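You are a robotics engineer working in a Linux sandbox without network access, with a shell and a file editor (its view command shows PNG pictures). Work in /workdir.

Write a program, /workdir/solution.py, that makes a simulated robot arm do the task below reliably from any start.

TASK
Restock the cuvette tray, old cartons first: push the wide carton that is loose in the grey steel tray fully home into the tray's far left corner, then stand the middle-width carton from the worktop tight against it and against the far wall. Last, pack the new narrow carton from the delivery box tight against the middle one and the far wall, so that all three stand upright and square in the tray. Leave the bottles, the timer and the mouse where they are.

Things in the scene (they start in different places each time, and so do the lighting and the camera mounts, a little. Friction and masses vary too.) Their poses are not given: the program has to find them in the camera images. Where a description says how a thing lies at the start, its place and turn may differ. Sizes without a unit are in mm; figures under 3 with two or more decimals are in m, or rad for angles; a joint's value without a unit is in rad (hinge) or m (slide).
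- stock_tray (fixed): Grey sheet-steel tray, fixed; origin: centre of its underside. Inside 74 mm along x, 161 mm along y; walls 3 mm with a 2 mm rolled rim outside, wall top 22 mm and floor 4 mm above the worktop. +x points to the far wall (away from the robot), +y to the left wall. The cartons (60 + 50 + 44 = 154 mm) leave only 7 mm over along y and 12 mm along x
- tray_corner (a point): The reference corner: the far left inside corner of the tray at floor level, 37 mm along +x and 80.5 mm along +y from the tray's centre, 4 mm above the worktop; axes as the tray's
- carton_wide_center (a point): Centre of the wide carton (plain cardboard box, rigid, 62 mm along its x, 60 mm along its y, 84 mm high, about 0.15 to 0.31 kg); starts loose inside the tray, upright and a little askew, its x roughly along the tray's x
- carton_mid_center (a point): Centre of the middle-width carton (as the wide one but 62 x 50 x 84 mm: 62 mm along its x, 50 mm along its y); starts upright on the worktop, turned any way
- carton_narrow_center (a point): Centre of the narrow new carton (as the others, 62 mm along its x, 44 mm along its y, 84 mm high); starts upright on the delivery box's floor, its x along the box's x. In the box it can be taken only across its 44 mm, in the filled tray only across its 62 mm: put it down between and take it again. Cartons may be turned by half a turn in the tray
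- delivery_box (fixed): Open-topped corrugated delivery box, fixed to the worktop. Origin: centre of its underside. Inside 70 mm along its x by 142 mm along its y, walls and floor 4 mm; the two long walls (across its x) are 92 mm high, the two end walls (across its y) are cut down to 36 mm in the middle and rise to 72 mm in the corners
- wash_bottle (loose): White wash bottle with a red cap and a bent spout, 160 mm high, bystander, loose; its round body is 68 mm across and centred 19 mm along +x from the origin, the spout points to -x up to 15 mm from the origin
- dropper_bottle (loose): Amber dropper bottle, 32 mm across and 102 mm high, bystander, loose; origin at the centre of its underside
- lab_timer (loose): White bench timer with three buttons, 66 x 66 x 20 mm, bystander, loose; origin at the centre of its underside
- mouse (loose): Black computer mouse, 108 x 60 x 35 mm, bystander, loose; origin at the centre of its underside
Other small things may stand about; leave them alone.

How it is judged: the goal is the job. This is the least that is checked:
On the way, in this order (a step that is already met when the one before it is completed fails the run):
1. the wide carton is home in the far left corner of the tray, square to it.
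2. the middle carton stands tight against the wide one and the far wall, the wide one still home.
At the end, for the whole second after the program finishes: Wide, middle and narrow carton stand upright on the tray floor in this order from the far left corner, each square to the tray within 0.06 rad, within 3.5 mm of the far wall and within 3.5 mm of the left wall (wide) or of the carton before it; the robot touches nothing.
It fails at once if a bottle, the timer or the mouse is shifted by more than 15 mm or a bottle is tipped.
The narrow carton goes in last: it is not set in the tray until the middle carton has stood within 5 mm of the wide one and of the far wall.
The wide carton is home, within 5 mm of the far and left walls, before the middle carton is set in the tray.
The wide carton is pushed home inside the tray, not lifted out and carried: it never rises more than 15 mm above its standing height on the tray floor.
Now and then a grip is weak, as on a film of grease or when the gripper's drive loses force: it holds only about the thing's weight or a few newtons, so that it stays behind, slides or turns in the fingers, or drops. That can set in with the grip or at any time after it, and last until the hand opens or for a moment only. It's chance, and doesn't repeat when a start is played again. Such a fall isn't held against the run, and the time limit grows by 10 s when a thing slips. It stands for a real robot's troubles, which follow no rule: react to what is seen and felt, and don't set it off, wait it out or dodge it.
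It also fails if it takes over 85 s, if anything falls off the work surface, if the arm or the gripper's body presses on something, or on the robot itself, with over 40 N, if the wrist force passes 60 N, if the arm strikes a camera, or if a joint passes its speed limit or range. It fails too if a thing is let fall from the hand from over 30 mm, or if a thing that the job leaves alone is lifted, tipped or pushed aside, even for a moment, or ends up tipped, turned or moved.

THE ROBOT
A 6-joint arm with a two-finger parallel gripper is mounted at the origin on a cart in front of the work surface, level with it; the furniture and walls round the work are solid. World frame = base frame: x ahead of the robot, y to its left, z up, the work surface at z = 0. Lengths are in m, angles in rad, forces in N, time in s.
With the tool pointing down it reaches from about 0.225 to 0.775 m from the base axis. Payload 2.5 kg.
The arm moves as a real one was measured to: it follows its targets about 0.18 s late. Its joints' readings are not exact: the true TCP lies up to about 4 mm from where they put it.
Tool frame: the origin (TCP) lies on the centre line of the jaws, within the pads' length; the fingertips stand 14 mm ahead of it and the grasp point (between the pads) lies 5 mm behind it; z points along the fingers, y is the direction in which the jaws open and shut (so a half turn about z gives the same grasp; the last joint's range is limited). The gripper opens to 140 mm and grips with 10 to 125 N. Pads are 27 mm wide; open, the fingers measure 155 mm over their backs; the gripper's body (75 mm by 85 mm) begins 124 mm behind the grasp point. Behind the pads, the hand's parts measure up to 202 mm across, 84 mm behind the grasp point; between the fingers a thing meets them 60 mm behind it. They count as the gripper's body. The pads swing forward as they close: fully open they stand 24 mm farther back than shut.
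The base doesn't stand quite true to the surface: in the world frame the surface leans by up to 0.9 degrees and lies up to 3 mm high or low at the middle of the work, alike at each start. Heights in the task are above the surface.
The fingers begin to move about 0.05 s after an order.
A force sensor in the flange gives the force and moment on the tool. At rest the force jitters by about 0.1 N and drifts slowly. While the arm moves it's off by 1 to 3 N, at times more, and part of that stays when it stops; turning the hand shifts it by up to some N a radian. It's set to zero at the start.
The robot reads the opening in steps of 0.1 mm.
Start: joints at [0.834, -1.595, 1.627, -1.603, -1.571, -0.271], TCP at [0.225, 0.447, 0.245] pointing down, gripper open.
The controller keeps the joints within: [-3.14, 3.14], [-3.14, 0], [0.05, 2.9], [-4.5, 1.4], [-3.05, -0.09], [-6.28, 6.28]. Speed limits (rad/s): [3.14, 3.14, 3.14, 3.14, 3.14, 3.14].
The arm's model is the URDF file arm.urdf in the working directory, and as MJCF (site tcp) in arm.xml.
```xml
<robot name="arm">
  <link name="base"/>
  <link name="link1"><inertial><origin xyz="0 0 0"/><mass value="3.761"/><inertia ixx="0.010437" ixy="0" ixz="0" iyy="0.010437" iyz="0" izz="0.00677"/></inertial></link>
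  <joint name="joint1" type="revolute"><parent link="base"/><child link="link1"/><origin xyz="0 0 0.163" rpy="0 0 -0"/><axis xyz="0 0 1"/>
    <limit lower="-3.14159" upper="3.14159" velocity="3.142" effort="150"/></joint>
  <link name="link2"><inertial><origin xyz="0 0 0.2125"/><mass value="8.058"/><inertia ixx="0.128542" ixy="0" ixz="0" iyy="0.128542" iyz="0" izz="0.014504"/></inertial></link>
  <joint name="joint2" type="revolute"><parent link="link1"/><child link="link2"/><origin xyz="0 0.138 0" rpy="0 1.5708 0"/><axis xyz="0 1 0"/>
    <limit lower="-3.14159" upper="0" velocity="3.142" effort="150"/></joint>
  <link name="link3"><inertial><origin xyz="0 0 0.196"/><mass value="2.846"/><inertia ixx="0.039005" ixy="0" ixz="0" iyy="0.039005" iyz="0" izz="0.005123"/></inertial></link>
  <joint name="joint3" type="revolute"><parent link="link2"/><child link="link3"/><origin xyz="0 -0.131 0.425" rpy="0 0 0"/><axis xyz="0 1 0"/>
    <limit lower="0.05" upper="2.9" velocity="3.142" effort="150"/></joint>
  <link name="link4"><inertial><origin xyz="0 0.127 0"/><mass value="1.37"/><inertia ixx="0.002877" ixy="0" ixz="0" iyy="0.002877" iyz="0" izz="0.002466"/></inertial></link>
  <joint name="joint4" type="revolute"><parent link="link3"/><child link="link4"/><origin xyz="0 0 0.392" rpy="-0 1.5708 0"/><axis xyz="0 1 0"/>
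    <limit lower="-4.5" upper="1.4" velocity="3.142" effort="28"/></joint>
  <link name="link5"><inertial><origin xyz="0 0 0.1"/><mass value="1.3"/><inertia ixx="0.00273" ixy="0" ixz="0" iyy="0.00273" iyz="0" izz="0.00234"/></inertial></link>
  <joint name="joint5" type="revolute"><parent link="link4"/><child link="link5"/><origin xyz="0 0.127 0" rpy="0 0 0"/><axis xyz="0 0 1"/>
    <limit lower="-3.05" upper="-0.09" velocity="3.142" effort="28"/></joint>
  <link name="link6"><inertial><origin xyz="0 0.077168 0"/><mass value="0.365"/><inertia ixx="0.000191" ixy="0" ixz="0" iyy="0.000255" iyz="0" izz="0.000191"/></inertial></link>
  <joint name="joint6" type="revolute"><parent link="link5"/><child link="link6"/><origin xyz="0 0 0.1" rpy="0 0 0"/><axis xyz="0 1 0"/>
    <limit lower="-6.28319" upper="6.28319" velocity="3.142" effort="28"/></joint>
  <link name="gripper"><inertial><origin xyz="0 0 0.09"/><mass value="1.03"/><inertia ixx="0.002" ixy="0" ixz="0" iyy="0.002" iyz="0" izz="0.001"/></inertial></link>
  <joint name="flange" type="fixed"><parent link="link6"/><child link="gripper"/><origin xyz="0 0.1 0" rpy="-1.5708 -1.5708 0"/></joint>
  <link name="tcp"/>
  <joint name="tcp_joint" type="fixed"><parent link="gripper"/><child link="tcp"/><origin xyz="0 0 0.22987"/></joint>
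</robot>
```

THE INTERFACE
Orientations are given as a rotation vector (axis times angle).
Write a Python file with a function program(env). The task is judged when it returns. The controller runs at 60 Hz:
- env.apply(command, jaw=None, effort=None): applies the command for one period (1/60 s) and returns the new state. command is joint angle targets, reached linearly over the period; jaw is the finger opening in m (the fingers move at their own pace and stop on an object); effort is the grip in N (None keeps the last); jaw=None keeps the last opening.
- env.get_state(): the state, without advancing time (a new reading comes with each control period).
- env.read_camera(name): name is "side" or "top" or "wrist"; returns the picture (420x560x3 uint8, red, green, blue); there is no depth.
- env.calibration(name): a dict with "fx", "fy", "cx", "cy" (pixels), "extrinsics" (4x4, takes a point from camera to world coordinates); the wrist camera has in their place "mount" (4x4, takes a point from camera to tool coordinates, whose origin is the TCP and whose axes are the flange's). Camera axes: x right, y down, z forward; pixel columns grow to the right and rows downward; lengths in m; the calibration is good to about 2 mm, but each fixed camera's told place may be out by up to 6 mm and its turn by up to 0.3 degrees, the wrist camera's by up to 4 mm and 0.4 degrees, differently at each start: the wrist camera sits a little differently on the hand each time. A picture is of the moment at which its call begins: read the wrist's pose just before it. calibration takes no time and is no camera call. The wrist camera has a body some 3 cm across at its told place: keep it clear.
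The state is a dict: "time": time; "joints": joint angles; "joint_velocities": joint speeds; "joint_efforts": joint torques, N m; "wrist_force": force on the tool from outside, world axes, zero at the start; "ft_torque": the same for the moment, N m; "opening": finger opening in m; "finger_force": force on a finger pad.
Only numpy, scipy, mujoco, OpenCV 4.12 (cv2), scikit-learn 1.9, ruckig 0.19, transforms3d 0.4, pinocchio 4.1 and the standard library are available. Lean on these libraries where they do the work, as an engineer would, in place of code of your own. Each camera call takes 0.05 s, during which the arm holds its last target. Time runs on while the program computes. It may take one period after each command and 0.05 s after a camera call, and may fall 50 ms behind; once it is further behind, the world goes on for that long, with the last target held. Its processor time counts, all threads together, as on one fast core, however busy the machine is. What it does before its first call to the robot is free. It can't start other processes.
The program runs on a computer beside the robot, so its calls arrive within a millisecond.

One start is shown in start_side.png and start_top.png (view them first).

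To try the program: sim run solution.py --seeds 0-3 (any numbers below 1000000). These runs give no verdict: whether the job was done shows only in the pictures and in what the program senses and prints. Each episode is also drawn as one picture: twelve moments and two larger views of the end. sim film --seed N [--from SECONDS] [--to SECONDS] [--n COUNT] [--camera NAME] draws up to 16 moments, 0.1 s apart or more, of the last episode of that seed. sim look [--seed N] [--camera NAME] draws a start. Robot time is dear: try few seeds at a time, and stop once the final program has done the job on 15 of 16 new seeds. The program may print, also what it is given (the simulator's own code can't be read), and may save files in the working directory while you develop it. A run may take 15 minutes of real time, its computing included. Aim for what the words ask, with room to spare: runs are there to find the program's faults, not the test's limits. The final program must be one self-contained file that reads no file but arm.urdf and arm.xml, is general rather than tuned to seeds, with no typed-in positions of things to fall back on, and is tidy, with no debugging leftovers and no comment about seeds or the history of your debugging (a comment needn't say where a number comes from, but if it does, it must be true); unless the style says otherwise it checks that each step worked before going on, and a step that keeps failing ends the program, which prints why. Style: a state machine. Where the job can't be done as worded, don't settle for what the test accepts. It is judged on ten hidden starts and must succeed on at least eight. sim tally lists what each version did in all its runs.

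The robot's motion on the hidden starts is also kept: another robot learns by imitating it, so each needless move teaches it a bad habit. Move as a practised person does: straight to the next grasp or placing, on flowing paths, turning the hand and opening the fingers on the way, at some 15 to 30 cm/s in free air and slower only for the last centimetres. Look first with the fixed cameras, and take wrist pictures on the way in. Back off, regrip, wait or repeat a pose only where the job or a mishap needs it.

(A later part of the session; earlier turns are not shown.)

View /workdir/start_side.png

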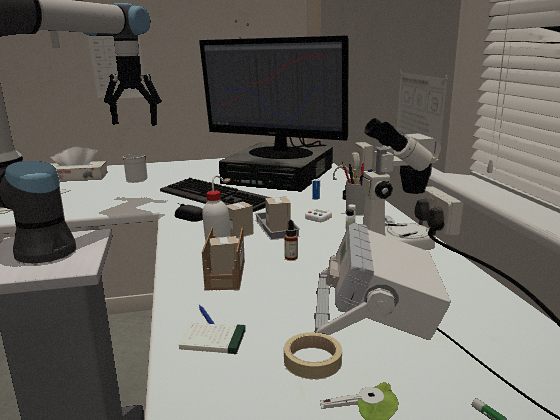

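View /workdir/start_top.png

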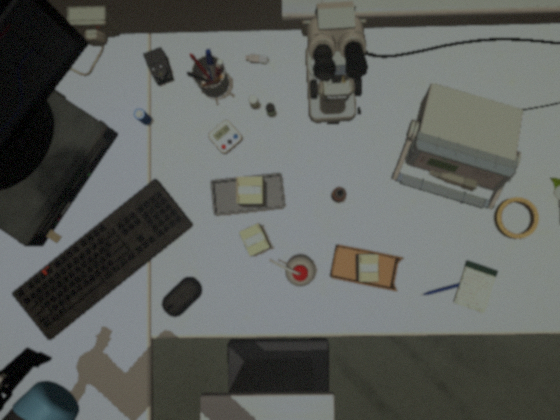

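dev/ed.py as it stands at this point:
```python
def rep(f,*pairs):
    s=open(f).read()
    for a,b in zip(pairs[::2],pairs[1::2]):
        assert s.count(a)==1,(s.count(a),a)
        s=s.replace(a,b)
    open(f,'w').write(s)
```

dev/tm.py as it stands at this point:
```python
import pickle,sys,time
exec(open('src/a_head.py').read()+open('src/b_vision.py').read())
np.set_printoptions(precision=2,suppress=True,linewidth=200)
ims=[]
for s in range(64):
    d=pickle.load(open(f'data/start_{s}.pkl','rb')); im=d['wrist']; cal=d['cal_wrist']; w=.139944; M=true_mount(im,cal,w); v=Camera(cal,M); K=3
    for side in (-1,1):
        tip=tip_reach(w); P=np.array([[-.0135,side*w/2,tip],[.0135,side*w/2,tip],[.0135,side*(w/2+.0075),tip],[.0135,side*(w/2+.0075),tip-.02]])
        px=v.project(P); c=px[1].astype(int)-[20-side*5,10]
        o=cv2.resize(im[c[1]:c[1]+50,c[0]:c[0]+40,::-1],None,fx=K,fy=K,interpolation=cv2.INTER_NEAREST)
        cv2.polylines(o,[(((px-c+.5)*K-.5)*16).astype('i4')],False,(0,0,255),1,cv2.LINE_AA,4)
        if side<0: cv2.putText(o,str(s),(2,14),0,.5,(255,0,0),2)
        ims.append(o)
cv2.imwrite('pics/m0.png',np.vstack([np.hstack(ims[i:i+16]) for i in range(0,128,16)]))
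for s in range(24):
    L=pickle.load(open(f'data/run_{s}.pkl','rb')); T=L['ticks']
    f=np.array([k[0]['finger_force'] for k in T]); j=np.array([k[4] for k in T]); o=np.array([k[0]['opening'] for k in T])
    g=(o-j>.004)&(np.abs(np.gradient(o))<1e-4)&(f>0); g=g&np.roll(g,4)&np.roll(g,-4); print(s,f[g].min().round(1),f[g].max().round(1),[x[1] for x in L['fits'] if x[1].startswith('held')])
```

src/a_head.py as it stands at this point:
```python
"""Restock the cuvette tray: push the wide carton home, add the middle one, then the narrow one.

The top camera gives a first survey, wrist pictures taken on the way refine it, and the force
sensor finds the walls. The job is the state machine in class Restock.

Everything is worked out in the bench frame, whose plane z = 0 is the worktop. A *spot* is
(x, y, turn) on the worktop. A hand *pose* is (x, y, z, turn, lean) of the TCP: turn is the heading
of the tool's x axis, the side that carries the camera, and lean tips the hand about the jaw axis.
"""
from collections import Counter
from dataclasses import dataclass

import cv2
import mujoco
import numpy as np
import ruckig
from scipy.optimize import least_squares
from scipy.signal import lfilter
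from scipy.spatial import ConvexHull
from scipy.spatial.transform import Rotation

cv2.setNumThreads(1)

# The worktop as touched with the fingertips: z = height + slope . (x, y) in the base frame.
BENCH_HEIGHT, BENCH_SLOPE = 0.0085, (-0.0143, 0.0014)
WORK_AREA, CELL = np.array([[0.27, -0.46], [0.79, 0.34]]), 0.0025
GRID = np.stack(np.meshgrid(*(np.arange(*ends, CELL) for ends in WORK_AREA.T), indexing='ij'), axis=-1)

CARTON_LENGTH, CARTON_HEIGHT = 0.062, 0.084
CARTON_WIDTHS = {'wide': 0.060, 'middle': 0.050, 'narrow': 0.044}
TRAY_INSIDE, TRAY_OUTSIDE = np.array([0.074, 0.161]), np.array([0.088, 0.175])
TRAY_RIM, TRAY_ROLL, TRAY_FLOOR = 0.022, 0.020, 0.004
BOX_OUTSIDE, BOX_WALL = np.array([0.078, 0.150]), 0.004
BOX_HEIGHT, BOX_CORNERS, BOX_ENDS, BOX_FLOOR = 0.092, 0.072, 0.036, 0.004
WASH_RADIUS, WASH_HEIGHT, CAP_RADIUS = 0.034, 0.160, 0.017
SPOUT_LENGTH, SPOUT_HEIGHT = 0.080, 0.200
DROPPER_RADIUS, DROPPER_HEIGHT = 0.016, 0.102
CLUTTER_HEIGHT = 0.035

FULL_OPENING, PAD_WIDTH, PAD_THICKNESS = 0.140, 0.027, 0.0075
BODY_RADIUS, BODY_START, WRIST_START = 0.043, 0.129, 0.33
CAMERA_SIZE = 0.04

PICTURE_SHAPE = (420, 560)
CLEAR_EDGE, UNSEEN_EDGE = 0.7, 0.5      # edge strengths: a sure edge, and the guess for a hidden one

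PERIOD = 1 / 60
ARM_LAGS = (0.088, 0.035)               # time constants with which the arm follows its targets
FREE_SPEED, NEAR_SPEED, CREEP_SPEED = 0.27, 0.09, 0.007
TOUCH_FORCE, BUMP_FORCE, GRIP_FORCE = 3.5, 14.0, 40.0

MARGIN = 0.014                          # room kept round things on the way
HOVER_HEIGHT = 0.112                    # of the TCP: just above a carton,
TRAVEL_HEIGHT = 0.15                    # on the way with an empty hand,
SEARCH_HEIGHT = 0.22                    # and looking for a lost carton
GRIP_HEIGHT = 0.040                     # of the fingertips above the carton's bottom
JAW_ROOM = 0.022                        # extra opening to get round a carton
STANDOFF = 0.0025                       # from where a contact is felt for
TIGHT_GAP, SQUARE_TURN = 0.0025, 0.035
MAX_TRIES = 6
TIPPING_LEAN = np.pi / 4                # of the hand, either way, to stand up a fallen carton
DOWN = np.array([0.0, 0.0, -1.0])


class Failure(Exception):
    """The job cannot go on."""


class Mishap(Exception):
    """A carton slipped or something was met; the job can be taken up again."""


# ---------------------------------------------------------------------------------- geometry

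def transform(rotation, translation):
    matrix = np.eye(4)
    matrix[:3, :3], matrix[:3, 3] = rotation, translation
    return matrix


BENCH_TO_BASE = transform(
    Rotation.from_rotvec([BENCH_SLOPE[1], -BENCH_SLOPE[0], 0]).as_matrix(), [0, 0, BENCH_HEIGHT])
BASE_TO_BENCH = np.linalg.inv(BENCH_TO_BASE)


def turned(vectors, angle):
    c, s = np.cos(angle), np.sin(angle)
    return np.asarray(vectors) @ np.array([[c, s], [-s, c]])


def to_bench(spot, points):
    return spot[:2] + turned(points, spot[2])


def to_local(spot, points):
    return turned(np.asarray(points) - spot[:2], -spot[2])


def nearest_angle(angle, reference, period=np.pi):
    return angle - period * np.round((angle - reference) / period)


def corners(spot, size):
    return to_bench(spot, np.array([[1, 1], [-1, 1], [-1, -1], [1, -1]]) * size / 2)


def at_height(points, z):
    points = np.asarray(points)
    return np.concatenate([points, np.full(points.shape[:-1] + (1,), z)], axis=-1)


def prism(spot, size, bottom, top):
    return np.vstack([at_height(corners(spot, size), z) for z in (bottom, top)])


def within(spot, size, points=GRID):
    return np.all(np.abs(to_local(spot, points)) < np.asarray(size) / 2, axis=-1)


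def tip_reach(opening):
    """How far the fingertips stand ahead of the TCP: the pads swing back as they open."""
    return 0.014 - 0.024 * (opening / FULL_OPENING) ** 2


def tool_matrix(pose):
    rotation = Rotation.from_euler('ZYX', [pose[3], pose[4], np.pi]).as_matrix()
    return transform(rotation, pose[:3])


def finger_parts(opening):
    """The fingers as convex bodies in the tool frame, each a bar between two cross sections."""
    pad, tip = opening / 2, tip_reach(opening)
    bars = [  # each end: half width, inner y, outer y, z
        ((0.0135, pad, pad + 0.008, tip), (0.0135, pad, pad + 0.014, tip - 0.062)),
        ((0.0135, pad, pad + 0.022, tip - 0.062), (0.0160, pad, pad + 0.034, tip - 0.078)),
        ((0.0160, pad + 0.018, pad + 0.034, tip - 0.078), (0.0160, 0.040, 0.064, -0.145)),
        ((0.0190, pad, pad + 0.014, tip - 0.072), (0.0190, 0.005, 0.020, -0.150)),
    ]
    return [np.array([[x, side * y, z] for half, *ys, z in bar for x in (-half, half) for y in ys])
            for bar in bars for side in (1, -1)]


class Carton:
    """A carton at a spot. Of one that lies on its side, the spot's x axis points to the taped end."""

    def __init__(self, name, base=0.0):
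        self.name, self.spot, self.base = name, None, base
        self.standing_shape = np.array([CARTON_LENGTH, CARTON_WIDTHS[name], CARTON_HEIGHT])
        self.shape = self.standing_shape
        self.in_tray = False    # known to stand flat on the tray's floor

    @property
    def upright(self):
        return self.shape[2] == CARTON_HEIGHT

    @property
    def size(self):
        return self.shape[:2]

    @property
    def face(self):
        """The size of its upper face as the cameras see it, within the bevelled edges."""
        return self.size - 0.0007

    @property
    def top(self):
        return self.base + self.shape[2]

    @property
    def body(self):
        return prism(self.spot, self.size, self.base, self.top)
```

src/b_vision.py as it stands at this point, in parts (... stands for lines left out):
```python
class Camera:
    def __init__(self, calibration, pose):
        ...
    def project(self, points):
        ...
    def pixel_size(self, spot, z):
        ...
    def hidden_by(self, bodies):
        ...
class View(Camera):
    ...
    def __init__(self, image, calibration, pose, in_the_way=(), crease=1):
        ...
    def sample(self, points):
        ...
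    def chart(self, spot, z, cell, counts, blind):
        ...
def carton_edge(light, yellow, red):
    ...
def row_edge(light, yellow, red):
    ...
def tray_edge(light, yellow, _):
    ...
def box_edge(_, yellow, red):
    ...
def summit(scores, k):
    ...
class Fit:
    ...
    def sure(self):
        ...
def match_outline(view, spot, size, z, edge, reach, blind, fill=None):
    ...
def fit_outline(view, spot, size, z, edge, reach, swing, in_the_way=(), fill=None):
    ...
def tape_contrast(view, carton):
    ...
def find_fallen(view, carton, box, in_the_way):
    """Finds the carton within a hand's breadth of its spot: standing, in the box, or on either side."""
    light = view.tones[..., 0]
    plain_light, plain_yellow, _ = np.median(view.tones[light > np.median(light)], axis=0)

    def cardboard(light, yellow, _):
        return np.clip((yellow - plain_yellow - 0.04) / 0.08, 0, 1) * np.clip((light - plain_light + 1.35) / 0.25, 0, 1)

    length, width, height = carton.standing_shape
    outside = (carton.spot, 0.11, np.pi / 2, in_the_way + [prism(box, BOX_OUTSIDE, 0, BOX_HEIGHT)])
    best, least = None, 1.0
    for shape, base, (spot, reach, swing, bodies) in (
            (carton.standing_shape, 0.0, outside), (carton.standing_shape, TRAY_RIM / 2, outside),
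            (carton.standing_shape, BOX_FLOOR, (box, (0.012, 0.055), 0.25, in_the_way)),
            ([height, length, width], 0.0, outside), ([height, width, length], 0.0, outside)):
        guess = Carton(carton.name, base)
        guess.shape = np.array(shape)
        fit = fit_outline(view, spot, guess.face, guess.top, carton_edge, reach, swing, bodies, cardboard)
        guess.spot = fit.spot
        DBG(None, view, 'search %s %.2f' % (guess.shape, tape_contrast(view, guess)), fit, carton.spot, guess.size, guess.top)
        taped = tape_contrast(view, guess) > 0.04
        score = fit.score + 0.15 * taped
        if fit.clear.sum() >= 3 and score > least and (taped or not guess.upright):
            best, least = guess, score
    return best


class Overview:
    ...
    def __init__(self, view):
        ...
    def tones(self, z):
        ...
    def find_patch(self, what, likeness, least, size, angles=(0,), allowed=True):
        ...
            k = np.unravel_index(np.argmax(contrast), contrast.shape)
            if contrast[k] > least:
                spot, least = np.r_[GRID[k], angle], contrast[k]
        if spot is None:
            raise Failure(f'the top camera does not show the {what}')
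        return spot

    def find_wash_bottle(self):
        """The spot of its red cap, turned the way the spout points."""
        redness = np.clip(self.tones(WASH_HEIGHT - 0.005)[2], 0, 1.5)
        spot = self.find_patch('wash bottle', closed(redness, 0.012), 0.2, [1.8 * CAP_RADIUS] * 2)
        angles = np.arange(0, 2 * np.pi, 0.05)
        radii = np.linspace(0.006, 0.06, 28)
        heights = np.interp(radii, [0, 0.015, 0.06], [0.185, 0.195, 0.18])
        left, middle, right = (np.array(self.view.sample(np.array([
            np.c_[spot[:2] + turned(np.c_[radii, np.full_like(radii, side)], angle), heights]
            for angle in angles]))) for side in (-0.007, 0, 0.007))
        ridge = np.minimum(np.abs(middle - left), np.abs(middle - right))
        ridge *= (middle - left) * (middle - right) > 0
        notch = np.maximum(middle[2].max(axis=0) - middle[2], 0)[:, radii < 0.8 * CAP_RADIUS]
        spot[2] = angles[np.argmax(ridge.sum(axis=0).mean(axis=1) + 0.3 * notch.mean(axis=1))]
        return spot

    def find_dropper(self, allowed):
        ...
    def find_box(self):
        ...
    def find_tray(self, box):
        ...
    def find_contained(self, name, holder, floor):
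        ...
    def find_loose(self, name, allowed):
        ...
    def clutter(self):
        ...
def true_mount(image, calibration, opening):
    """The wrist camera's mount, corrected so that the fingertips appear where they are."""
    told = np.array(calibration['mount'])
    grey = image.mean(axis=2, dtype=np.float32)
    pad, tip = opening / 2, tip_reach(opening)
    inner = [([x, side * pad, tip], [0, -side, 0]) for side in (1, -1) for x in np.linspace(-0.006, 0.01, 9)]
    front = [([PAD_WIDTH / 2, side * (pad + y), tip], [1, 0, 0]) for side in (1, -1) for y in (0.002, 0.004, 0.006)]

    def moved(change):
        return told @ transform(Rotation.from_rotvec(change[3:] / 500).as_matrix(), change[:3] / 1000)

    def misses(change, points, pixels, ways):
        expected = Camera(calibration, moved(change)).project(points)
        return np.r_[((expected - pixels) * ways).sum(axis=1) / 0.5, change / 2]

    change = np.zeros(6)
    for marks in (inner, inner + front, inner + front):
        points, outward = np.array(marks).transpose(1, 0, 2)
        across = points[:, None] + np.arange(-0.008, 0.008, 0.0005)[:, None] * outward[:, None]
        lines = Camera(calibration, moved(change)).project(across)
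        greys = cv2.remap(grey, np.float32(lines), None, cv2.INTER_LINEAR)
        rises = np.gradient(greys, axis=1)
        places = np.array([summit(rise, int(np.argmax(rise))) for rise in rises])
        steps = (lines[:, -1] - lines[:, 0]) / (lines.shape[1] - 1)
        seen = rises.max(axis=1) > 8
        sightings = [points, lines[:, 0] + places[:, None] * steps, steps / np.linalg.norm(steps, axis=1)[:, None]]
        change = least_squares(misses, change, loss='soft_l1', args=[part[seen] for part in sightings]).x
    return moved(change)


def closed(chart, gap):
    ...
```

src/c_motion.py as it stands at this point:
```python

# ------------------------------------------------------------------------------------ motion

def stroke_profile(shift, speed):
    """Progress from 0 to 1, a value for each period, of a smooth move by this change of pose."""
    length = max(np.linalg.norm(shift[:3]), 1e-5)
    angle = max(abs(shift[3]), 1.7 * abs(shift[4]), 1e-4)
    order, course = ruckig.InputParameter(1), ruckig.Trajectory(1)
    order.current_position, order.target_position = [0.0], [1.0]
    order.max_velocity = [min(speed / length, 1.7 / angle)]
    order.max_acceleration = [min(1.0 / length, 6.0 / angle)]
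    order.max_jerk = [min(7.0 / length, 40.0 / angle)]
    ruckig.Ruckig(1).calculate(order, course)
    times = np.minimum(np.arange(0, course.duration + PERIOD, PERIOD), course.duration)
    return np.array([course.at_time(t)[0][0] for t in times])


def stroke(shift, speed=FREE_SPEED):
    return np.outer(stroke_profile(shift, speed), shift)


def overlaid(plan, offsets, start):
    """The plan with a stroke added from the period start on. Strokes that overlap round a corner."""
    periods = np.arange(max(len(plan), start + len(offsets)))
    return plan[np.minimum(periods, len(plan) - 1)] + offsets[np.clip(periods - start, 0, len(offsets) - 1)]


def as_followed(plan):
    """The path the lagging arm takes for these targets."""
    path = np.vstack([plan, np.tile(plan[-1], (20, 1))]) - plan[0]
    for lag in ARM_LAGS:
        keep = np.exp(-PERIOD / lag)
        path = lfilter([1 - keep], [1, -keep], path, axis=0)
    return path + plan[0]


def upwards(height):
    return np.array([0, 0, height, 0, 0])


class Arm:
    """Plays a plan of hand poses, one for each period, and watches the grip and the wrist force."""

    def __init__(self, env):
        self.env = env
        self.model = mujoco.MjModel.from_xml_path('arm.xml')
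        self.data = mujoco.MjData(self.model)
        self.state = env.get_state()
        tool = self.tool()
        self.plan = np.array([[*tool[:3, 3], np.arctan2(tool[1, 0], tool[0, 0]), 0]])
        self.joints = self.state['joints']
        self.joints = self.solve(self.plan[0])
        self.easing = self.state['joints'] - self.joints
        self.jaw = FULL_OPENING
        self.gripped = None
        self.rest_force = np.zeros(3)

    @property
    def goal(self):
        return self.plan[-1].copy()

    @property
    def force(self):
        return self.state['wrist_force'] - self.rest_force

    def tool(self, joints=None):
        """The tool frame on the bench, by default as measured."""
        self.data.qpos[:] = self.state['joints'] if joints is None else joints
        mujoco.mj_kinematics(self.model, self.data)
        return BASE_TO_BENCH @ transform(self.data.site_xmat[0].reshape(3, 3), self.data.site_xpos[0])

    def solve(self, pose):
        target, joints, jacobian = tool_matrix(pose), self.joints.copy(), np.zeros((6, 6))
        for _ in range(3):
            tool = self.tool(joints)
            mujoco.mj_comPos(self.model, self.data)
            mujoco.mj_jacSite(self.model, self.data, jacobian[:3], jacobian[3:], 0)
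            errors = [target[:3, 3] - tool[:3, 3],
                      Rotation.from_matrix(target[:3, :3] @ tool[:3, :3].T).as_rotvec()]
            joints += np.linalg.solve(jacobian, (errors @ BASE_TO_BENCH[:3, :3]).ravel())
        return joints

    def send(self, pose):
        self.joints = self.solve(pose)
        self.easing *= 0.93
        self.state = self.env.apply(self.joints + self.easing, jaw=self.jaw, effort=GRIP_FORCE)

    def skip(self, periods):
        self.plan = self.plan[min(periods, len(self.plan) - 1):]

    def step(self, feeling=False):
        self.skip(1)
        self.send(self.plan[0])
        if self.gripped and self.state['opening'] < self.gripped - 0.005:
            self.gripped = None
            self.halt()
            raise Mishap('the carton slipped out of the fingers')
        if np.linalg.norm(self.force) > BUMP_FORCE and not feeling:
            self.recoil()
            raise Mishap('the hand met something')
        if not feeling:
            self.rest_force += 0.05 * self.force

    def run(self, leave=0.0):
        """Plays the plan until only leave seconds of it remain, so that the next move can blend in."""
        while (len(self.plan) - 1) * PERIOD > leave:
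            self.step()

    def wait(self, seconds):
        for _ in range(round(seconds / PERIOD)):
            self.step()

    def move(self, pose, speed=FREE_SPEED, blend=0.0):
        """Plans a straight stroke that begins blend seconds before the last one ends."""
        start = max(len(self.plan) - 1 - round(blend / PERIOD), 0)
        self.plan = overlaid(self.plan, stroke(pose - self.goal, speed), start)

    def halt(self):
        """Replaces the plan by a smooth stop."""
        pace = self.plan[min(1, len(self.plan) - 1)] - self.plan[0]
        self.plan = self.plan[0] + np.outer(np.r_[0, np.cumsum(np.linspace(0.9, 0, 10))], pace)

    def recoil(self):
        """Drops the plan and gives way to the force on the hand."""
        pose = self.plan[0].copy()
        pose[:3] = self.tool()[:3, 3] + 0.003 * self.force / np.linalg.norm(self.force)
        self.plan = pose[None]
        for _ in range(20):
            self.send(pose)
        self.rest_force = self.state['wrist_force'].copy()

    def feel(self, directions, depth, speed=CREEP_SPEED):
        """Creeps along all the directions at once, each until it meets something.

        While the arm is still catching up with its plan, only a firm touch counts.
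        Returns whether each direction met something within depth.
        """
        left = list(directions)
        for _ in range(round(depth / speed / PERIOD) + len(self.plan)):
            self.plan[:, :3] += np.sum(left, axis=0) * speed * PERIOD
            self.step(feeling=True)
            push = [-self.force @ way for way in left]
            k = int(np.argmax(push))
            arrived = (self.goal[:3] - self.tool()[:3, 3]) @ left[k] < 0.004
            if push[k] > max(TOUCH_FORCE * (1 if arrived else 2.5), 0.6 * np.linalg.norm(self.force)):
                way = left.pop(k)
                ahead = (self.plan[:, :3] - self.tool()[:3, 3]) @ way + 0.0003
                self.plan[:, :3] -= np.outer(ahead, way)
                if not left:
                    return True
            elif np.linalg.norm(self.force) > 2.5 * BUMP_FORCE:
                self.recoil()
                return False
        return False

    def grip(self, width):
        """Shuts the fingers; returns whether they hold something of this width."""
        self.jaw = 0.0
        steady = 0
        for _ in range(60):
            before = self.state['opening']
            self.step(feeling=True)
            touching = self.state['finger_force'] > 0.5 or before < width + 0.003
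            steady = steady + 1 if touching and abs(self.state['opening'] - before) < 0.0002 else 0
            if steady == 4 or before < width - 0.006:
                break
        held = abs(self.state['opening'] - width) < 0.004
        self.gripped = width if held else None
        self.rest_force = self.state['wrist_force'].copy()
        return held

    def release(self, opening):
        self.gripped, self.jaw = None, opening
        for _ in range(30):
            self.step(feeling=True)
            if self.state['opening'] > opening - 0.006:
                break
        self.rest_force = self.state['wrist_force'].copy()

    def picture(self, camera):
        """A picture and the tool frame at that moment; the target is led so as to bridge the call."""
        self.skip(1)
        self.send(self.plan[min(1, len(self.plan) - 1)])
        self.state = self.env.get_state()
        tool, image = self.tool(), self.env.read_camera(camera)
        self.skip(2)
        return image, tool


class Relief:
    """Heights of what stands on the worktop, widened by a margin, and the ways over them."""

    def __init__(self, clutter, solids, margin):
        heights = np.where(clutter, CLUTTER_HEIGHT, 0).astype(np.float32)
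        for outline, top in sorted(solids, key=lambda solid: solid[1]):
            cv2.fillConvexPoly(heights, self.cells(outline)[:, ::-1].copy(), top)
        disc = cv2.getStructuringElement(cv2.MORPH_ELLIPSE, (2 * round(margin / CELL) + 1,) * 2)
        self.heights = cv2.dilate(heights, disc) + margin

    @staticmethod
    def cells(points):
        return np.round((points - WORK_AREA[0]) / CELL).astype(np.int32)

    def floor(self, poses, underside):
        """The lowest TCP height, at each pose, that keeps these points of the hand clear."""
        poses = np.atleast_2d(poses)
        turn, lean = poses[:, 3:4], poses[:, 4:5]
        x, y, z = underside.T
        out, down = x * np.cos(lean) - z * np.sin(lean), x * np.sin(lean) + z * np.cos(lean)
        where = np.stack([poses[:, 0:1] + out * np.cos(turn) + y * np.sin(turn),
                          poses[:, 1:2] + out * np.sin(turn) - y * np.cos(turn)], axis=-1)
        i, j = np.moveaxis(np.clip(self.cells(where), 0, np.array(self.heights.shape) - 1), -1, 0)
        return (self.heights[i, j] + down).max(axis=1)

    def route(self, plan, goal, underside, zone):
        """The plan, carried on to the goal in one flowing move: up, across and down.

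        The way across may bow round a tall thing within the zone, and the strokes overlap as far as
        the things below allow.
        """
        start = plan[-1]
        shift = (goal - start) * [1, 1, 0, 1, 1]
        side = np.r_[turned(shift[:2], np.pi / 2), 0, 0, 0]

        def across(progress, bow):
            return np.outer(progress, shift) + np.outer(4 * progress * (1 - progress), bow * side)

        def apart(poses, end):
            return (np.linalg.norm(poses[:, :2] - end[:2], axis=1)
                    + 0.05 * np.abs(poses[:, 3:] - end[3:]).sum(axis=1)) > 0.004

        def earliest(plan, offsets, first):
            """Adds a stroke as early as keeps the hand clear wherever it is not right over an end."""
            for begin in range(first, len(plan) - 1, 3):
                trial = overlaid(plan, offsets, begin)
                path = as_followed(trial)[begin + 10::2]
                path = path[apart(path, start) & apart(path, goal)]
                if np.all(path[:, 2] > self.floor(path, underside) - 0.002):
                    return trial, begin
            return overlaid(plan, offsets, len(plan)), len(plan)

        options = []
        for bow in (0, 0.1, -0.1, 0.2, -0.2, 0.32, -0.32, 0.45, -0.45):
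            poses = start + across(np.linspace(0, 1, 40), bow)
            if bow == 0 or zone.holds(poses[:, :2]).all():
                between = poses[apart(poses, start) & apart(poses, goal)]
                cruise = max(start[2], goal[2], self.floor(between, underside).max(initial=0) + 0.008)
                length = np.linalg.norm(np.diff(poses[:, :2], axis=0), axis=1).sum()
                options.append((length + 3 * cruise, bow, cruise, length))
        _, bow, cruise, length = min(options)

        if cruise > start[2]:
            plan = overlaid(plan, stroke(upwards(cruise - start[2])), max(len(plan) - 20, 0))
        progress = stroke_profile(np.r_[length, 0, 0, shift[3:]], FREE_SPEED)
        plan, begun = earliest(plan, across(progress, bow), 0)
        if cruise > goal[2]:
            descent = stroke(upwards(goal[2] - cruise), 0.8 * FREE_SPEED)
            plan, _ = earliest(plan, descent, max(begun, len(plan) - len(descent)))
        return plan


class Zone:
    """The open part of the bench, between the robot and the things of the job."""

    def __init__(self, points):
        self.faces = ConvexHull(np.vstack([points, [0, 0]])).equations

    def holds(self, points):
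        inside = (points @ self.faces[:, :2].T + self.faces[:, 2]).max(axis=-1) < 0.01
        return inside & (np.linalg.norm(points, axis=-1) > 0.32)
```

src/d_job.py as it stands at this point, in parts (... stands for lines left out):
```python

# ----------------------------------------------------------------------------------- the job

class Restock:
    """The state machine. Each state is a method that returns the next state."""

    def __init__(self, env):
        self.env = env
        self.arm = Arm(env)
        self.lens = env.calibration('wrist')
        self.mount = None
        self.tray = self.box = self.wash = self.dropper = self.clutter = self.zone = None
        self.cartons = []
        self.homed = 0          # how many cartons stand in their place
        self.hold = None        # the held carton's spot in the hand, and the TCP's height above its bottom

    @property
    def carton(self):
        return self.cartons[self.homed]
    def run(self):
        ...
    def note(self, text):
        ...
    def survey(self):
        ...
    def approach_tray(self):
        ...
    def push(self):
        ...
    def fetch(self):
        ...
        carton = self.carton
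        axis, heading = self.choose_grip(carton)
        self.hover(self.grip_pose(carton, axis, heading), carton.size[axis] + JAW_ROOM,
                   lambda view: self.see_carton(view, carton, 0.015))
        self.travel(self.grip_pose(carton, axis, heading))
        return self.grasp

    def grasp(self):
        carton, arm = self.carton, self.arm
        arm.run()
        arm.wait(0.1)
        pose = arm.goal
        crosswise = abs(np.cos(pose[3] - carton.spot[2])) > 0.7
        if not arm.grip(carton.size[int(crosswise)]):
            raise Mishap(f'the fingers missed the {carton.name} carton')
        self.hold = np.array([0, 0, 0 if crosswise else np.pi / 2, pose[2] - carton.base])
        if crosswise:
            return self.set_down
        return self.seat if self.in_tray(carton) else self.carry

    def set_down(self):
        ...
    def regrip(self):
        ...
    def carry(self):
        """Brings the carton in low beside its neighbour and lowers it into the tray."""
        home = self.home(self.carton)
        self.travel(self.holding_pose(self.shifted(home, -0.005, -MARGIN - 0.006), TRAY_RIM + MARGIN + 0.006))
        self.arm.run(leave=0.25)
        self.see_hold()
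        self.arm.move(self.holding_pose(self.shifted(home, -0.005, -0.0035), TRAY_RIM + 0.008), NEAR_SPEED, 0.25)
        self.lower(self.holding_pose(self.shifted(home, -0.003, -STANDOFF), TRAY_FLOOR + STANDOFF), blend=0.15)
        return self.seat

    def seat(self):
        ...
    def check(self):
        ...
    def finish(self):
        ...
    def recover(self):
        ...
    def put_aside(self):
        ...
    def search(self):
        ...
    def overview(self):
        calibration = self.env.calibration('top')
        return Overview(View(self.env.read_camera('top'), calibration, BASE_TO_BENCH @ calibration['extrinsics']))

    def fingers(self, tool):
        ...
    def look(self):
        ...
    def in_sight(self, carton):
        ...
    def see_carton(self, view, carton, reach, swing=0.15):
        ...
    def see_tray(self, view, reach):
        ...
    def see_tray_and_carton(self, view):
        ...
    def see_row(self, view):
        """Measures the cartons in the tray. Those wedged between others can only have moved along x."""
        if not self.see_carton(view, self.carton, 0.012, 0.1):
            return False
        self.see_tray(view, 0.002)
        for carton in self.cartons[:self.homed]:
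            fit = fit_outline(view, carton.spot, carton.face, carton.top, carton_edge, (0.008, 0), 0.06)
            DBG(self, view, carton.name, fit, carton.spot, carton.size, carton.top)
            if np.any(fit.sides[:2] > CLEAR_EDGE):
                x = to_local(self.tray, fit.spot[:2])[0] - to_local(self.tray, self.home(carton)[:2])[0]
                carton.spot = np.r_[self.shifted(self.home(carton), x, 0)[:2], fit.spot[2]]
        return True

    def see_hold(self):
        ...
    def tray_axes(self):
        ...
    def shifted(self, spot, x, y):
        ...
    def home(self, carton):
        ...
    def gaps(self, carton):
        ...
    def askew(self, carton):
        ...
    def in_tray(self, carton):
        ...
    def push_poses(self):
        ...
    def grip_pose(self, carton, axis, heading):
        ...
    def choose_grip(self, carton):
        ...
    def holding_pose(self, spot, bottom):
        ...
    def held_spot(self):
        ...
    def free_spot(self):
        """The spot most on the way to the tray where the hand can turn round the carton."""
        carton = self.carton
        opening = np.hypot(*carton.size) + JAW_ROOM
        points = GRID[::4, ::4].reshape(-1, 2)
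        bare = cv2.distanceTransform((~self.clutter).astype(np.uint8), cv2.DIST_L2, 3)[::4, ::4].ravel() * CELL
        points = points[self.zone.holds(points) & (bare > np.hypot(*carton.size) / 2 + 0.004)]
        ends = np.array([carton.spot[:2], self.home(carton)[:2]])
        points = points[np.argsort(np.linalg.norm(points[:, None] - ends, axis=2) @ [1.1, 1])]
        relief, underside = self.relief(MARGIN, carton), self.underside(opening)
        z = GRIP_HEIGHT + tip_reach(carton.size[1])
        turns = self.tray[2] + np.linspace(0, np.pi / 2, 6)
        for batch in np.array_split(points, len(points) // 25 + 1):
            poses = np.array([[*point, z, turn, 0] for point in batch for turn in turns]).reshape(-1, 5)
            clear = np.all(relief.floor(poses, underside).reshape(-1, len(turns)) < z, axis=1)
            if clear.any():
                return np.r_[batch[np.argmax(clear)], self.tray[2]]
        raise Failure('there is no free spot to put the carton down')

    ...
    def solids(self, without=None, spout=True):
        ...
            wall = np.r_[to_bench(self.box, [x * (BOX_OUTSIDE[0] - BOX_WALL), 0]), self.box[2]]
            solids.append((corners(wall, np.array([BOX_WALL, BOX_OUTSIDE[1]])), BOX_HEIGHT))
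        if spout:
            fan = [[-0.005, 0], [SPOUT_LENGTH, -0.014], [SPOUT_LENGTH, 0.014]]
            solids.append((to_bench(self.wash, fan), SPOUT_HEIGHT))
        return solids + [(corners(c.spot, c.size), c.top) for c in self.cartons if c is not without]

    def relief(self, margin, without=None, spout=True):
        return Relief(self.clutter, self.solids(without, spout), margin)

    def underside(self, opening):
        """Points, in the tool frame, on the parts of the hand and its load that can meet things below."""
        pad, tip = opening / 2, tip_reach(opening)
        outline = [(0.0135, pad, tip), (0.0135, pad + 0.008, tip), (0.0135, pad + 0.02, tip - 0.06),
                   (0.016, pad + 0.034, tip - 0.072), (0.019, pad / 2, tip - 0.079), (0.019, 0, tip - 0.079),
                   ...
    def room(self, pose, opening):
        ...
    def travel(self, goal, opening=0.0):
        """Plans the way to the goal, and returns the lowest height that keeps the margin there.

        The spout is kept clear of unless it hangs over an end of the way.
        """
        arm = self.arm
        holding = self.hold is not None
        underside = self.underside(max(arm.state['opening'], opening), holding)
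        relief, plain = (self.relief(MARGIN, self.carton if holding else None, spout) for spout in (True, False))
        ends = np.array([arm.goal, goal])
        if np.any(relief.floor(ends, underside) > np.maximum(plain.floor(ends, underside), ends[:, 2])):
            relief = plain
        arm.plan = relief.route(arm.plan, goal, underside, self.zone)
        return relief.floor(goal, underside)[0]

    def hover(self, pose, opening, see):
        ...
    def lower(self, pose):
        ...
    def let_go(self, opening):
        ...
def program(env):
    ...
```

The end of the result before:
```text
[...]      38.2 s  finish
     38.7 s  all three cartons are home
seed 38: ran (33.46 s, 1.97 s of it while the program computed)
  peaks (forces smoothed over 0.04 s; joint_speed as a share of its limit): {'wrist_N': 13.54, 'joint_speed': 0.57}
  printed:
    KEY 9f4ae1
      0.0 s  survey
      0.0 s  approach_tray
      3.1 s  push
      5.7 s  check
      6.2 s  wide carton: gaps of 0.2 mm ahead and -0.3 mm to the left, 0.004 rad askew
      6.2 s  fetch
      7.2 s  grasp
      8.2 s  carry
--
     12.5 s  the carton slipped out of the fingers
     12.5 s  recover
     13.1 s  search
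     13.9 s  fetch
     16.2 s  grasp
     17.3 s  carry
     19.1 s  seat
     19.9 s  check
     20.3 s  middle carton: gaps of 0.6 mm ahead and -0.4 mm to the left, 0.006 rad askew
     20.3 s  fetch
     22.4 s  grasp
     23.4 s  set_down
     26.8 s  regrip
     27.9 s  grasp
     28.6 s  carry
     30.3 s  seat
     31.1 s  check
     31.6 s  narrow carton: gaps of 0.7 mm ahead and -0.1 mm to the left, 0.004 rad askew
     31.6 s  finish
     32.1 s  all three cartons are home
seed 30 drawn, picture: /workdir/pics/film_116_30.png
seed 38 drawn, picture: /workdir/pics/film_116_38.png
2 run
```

```bash
cd /workdir && cat > dev/build.sh <<'EOF'
cd /workdir; cat src/*.py | grep -v 'DBG(' > solution.py
python - <<'PY'
import ast,re
s=open('solution.py').read(); t=ast.parse(s)
names=set()
for n in ast.walk(t):
    if isinstance(n,(ast.FunctionDef,ast.ClassDef)): names.add(n.name)
    if isinstance(n,ast.Name) and isinstance(n.ctx,ast.Store): names.add(n.id)
    if isinstance(n,ast.Attribute) and isinstance(n.ctx,ast.Store): names.add(n.attr)
    if isinstance(n,ast.alias): names.add(n.name)
print('used once:',[n for n in names if len(re.findall(r'\b%s\b'%n,s))<2])
for i,l in enumerate(s.split('\n'),1):
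    if len(l)>110: print(i,len(l),l.strip()[:60])
print(len(s.split('\n')),'lines')
PY
EOF
bash dev/build.sh
```

```text
used once: ['PAD_THICKNESS', 'numpy', 'max_velocity', 'target_position', 'program', 'max_acceleration', 'max_jerk', 'current_position']
335 120 return np.clip((yellow - plain_yellow - 0.04) / 0.08, 0, 1) 
455 116 front = [([PAD_WIDTH / 2, side * (pad + y), tip], [1, 0, 0])
476 115 sightings = [points, lines[:, 0] + places[:, None] * steps, 
630 112 self.plan[:, 2] = np.interp(range(len(self.plan)), [0, 4], [
915 113 self.arm.move(self.holding_pose(self.shifted(home, -0.005, -
916 111 self.lower(self.holding_pose(self.shifted(home, -0.003, -STA
1046 114 return Overview(View(self.env.read_camera('top'), calibratio
1106 118 fits = [match_outline(view, self.hold[:3], carton.face, cart
1141 114 """How high a carton outside the box stands: on the tray's f
1209 111 bare = cv2.distanceTransform((~self.clutter).astype(np.uint8
1247 113 corner = (BOX_OUTSIDE / 2 - [[0, 0], [0.018, 0], [0.018, BOX
1266 122 points += list(self.mount[:3, 3] + prism(np.zeros(3), np.ful
1287 113 relief, plain = (self.relief(MARGIN, self.carton if holding 
1327 lines
```

```bash
cd /workdir && python - <<'EOF'
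import sys; sys.path.insert(0,'dev')
from ed import rep
rep('src/a_head.py',
"FULL_OPENING, PAD_WIDTH, PAD_THICKNESS = 0.140, 0.027, 0.0075","FULL_OPENING, PAD_WIDTH = 0.140, 0.027",
"""def within(spot, size, points=GRID):
""","""def within(spot, size, points=GRID):
    \"\"\"Which of the points lie in the rectangle of this size at the spot.\"\"\"
""",
"""def nearest_angle(angle, reference, period=np.pi):
    return angle - period * np.round((angle - reference) / period)
""","""def nearest_angle(angle, reference):
    \"\"\"The angle, give or take half turns, that lies nearest to the reference.\"\"\"
    return angle - np.pi * np.round((angle - reference) / np.pi)
""")
rep('src/b_vision.py',
"""        return np.clip((yellow - plain_yellow - 0.04) / 0.08, 0, 1) * np.clip((light - plain_light + 1.35) / 0.25, 0, 1)
""","""        tinted = np.clip((yellow - plain_yellow - 0.04) / 0.08, 0, 1)
        return tinted * np.clip((light - plain_light + 1.35) / 0.25, 0, 1)
""",
"""    best, least = None, 1.0
    for shape, base, (spot, reach, swing, bodies) in (
            (carton.standing_shape, 0.0, outside), (carton.standing_shape, TRAY_RIM / 2, outside),
            (carton.standing_shape, BOX_FLOOR, (box, (0.012, 0.055), 0.25, in_the_way)),
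            ([height, length, width], 0.0, outside), ([height, width, length], 0.0, outside)):
""","""    inside = (box, (0.012, 0.055), 0.25, in_the_way)
    ways_to_land = [([length, width, height], 0.0, outside),
                    ([length, width, height], TRAY_RIM / 2, outside),
                    ([length, width, height], BOX_FLOOR, inside),
                    ([height, length, width], 0.0, outside),
                    ([height, width, length], 0.0, outside)]
    best, least = None, 1.0
    for shape, base, (spot, reach, swing, bodies) in ways_to_land:
""",
"Finds the carton within a hand's breadth of its spot: standing, in the box, or on either side.",
"Finds the carton near its spot: standing, aslant on the tray's rim, in the box, or on a side.",
"""    front = [([PAD_WIDTH / 2, side * (pad + y), tip], [1, 0, 0]) for side in (1, -1) for y in (0.002, 0.004, 0.006)]
""","""    front = [([PAD_WIDTH / 2, side * (pad + y), tip], [1, 0, 0])
             for side in (1, -1) for y in (0.002, 0.004, 0.006)]
""",
"""        sightings = [points, lines[:, 0] + places[:, None] * steps, steps / np.linalg.norm(steps, axis=1)[:, None]]
        change = least_squares(misses, change, loss='soft_l1', args=[part[seen] for part in sightings]).x
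""","""        pixels, ways = lines[:, 0] + places[:, None] * steps, steps / np.linalg.norm(steps, axis=1)[:, None]
        change = least_squares(misses, change, loss='soft_l1', args=(points[seen], pixels[seen], ways[seen])).x
""",
"""    def find_wash_bottle(self):
        \"\"\"The spot of its red cap, turned the way the spout points.\"\"\"
""","""    def find_wash_bottle(self):
        \"\"\"The spot of its red cap, turned the way the spout points: a thin ridge that notches the cap.\"\"\"
""")
rep('src/c_motion.py',
"""        self.joints = self.state['joints']
        self.joints = self.solve(self.plan[0])
        self.easing = self.state['joints'] - self.joints
""","""        self.joints = self.solve(self.plan[0], self.state['joints'])
        self.easing = self.state['joints'] - self.joints    # fades as the hand squares up to the bench
""",
"""    def solve(self, pose):
        target, joints, jacobian = tool_matrix(pose), self.joints.copy(), np.zeros((6, 6))
""","""    def solve(self, pose, near):
        \"\"\"The joint angles for the pose, by Newton's method from these nearby ones.\"\"\"
        target, joints, jacobian = tool_matrix(pose), np.array(near), np.zeros((6, 6))
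""",
"self.joints = self.solve(pose)\n","self.joints = self.solve(pose, self.joints)\n",
"""        self.plan[:, 2] = np.interp(range(len(self.plan)), [0, 4], [self.plan[0, 2], self.tool()[2, 3] + 0.004])
""","""        heights = [self.plan[0, 2], self.tool()[2, 3] + 0.004]
        self.plan[:, 2] = np.interp(range(len(self.plan)), [0, 4], heights)
""",
"""    def step(self, feeling=False):
""","""    def step(self, feeling=False):
        \"\"\"Plays one period. While feeling, and shortly after, forces on the hand are expected.\"\"\"
""",
"""        self.rest_force = np.zeros(3)
""","""        self.rest_force = np.zeros(3)   # the sensor's reading when nothing is touched
""")
rep('src/d_job.py',
"""    def grasp(self):
        carton, arm = self.carton, self.arm
""","""    def grasp(self):
        \"\"\"Shuts the fingers. Only a carton held across its length can go into the tray.\"\"\"
        carton, arm = self.carton, self.arm
""",
"""        reversed_ = not carton.upright and np.cos(pose[3] - carton.spot[2]) < 0
        self.hold = np.array([0, 0, np.pi * reversed_ if crosswise else np.pi / 2, pose[2] - carton.base])
""","""        backwards = not carton.upright and np.cos(pose[3] - carton.spot[2]) < 0
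        self.hold = np.array([0, 0, np.pi * backwards if crosswise else np.pi / 2, pose[2] - carton.base])
""",
"""        home = self.home(self.carton)
        self.travel(self.holding_pose(self.shifted(home, -0.005, -MARGIN - 0.006), TRAY_RIM + MARGIN + 0.006))
        self.arm.run(leave=0.25)
        self.see_hold()
        self.arm.move(self.holding_pose(self.shifted(home, -0.005, -0.0035), TRAY_RIM + 0.008), NEAR_SPEED, 0.25)
        self.lower(self.holding_pose(self.shifted(home, -0.003, -STANDOFF), TRAY_FLOOR + STANDOFF), blend=0.15)
""","""        def short_of_home(x, y, bottom):
            return self.holding_pose(self.shifted(self.home(self.carton), -x, -y), bottom)

        self.travel(short_of_home(0.005, MARGIN + 0.006, TRAY_RIM + MARGIN + 0.006))
        self.arm.run(leave=0.25)
        self.see_hold()
        self.arm.move(short_of_home(0.005, 0.0035, TRAY_RIM + 0.008), NEAR_SPEED, blend=0.25)
        self.lower(short_of_home(0.003, STANDOFF, TRAY_FLOOR + STANDOFF), blend=0.15)
""",
"""        return Overview(View(self.env.read_camera('top'), calibration, BASE_TO_BENCH @ calibration['extrinsics']))
""","""        pose = BASE_TO_BENCH @ calibration['extrinsics']
        return Overview(View(self.env.read_camera('top'), calibration, pose))
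""",
"""        fits = [match_outline(view, self.hold[:3], carton.face, carton.shape[2] - sag, carton_edge, 0.008, view.blind)
                for sag in sags]
""","""        fits = [match_outline(view, self.hold[:3], carton.face, top, carton_edge, 0.008, view.blind)
                for top in carton.shape[2] - sags]
""",
"How high a carton outside the box stands: on the tray's floor, aslant on its rim, or on the worktop.",
"How high a carton stands: on the tray's floor, aslant on its rim, or on the worktop.",
"""        bare = cv2.distanceTransform((~self.clutter).astype(np.uint8), cv2.DIST_L2, 3)[::4, ::4].ravel() * CELL
""","""        bare = CELL * cv2.distanceTransform(np.uint8(~self.clutter), cv2.DIST_L2, 3)[::4, ::4].ravel()
""",
"""            for end in (-1, 1):
                corner = (BOX_OUTSIDE / 2 - [[0, 0], [0.018, 0], [0.018, BOX_WALL], [0, BOX_WALL]]) * [side, end]
                solids.append((to_bench(self.box, corner), BOX_CORNERS))
""","""            corner = BOX_OUTSIDE / 2 - [[0, 0], [0.018, 0], [0.018, BOX_WALL], [0, BOX_WALL]]
            solids += [(to_bench(self.box, corner * [side, end]), BOX_CORNERS) for end in (-1, 1)]
""",
"""        points += list(self.mount[:3, 3] + prism(np.zeros(3), np.full(2, CAMERA_SIZE), -CAMERA_SIZE / 2, CAMERA_SIZE / 2))
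""","""        camera = prism(np.zeros(3), np.full(2, CAMERA_SIZE), -CAMERA_SIZE / 2, CAMERA_SIZE / 2)
        points += list(self.mount[:3, 3] + camera)
""",
"""        relief, plain = (self.relief(MARGIN, self.carton if holding else None, spout) for spout in (True, False))
""","""        load = self.carton if holding else None
        relief, plain = self.relief(load), self.relief(load, spout=False)
""",
"""    def relief(self, margin, without=None, spout=True):
        return Relief(self.clutter, self.solids(without, spout), margin)
""","""    def relief(self, without, spout=True):
        return Relief(self.clutter, self.solids(without, spout), MARGIN)
""",
"self.relief(MARGIN, carton), self","self.relief(carton), self",
"""Measures the cartons in the tray. Those wedged between others can only have moved along x.\"\"\"""",
"""Measures the cartons in the tray. Those wedged between others can only have moved along x.

        The seam between two cartons hardly shows, so the last one is measured by its three free sides.
        \"\"\"""",
"""        for carton in self.cartons[:self.homed]:
            fit = fit_outline(view, carton.spot, carton.face, carton.top, carton_edge, (0.008, 0), 0.06)
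            DBG(self, view, carton.name, fit, carton.spot, carton.size, carton.top)
            if fit.clear[0]:
                slid = turned(fit.spot[:2] - carton.spot[:2], -self.tray[2])[0]
                carton.spot = np.r_[self.shifted(carton.spot, slid, 0)[:2], fit.spot[2]]
""","""        for wedged in self.cartons[:self.homed]:
            fit = fit_outline(view, wedged.spot, wedged.face, wedged.top, carton_edge, (0.008, 0), 0.06)
            DBG(self, view, wedged.name, fit, wedged.spot, wedged.size, wedged.top)
            if fit.clear[0]:
                slid = turned(fit.spot[:2] - wedged.spot[:2], -self.tray[2])[0]
                wedged.spot = np.r_[self.shifted(wedged.spot, slid, 0)[:2], fit.spot[2]]
""",
"""arm.goal[2] - self.hold[3])), 0, 0.15)""","""arm.goal[2] - self.hold[3])), speed=0.15)""",
"""self.lower(self.holding_pose(spot, standoff), 0.2)""","""self.lower(self.holding_pose(spot, standoff), blend=0.2)""",
"self.lower(pose, 0.1)","self.lower(pose, blend=0.1)",
"def lower(self, pose, blend, speed=0.06):","def lower(self, pose, blend=0.0, speed=0.06):",
"""    \"\"\"The state machine. Each state is a method that returns the next state.\"\"\"
""","""    \"\"\"The state machine. Each state is a method that returns the next state.

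    start           survey
    wide carton     approach_tray, push, check
    middle carton   fetch, grasp, carry, seat, check
    narrow carton   fetch, grasp, set_down, regrip, grasp, carry, seat, check, finish
    after a mishap  recover, then put_down or search; stand_up for a carton that has toppled
    \"\"\"
""")
EOF
grep -n "nearest_angle(.*,.*,.*)" src/*.py | head; bash dev/build.sh; sim run solution.py --seeds 100-103
```

```text
used once: ['max_jerk', 'target_position', 'program', 'current_position', 'numpy', 'max_velocity', 'max_acceleration']
484 111 change = least_squares(misses, change, loss='soft_l1', args=
1351 lines
seed 100: ran (28.11 s, 0.33 s of it while the program computed)
  peaks (forces smoothed over 0.04 s; joint_speed as a share of its limit): {'wrist_N': 10.89, 'joint_speed': 0.54}
  printed:
      0.0 s  survey
      0.0 s  approach_tray
      3.2 s  push
      5.4 s  check
      5.9 s  wide carton: gaps of 0.5 mm ahead and -0.9 mm to the left, 0.010 rad askew
      5.9 s  fetch
      7.3 s  grasp
      8.4 s  carry
     10.8 s  seat
     11.6 s  check
     12.1 s  middle carton: gaps of 0.3 mm ahead and 0.1 mm to the left, 0.002 rad askew
     12.1 s  fetch
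     13.9 s  grasp
     14.9 s  set_down
     15.2 s  the grip is weak
     15.2 s  recover
     15.2 s  put_down
     17.7 s  regrip
     17.8 s  grasp
     18.4 s  set_down
     21.3 s  regrip
     22.4 s  grasp
     23.1 s  carry
     25.0 s  seat
     25.8 s  check
     26.3 s  narrow carton: gaps of 0.3 mm ahead and -0.6 mm to the left, 0.010 rad askew
     26.3 s  finish
     26.8 s  all three cartons are home
seed 101: ran (23.25 s, 0.32 s of it while the program computed)
  peaks (forces smoothed over 0.04 s; joint_speed as a share of its limit): {'wrist_N': 10.77, 'joint_speed': 0.54}
  printed:
      0.0 s  survey
      0.0 s  approach_tray
      3.0 s  push
      4.9 s  check
      5.4 s  wide carton: gaps of -0.0 mm ahead and -0.5 mm to the left, 0.003 rad askew
      5.4 s  fetch
      6.9 s  grasp
      8.0 s  carry
     10.2 s  seat
     10.9 s  check
     11.4 s  middle carton: gaps of 0.2 mm ahead and -0.4 mm to the left, 0.000 rad askew
     11.4 s  fetch
     12.8 s  grasp
     13.8 s  set_down
     16.6 s  regrip
     17.8 s  grasp
     18.4 s  carry
     20.1 s  seat
     20.9 s  check
     21.4 s  narrow carton: gaps of 0.2 mm ahead and -0.1 mm to the left, 0.002 rad askew
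     21.4 s  finish
     21.9 s  all three cartons are home
seed 102: ran (24.37 s, 0.33 s of it while the program computed)
  peaks (forces smoothed over 0.04 s; joint_speed as a share of its limit): {'wrist_N': 14.3, 'joint_speed': 0.56}
  printed:
      0.0 s  survey
      0.0 s  approach_tray
      2.9 s  push
      5.6 s  check
      6.2 s  wide carton: gaps of -0.0 mm ahead and -0.9 mm to the left, 0.005 rad askew
      6.2 s  fetch
      7.4 s  grasp
      8.4 s  carry
     10.5 s  seat
     11.3 s  check
     11.8 s  middle carton: gaps of 0.3 mm ahead and -0.1 mm to the left, 0.006 rad askew
     11.8 s  fetch
     13.6 s  grasp
     14.7 s  set_down
     17.6 s  regrip
     18.7 s  grasp
     19.4 s  carry
     21.2 s  seat
     22.1 s  check
     22.5 s  narrow carton: gaps of 0.1 mm ahead and -0.6 mm to the left, 0.001 rad askew
     22.5 s  finish
     23.1 s  all three cartons are home
seed 103: ran (24.88 s, 0.33 s of it while the program computed)
  peaks (forces smoothed over 0.04 s; joint_speed as a share of its limit): {'wrist_N': 10.25, 'joint_speed': 0.63}
  printed:
      0.0 s  survey
      0.0 s  approach_tray
      2.9 s  push
      5.7 s  check
      6.2 s  wide carton: gaps of 0.0 mm ahead and -0.6 mm to the left, 0.002 rad askew
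      6.2 s  fetch
      8.0 s  grasp
      9.1 s  carry
     11.2 s  seat
     12.0 s  check
     12.4 s  middle carton: gaps of 0.1 mm ahead and -0.1 mm to the left, 0.004 rad askew
     12.4 s  fetch
     14.1 s  grasp
     15.1 s  set_down
     18.1 s  regrip
     19.2 s  grasp
     19.9 s  carry
     21.9 s  seat
     22.6 s  check
     23.0 s  narrow carton: gaps of 0.8 mm ahead and -0.1 mm to the left, 0.008 rad askew
     23.0 s  finish
     23.6 s  all three cartons are home
seed 100 drawn, picture: /workdir/pics/film_120_100.png
seed 101 drawn, picture: /workdir/pics/film_120_101.png
seed 102 drawn, picture: /workdir/pics/film_120_102.png
seed 103 drawn, picture: /workdir/pics/film_120_103.png
4 run
```

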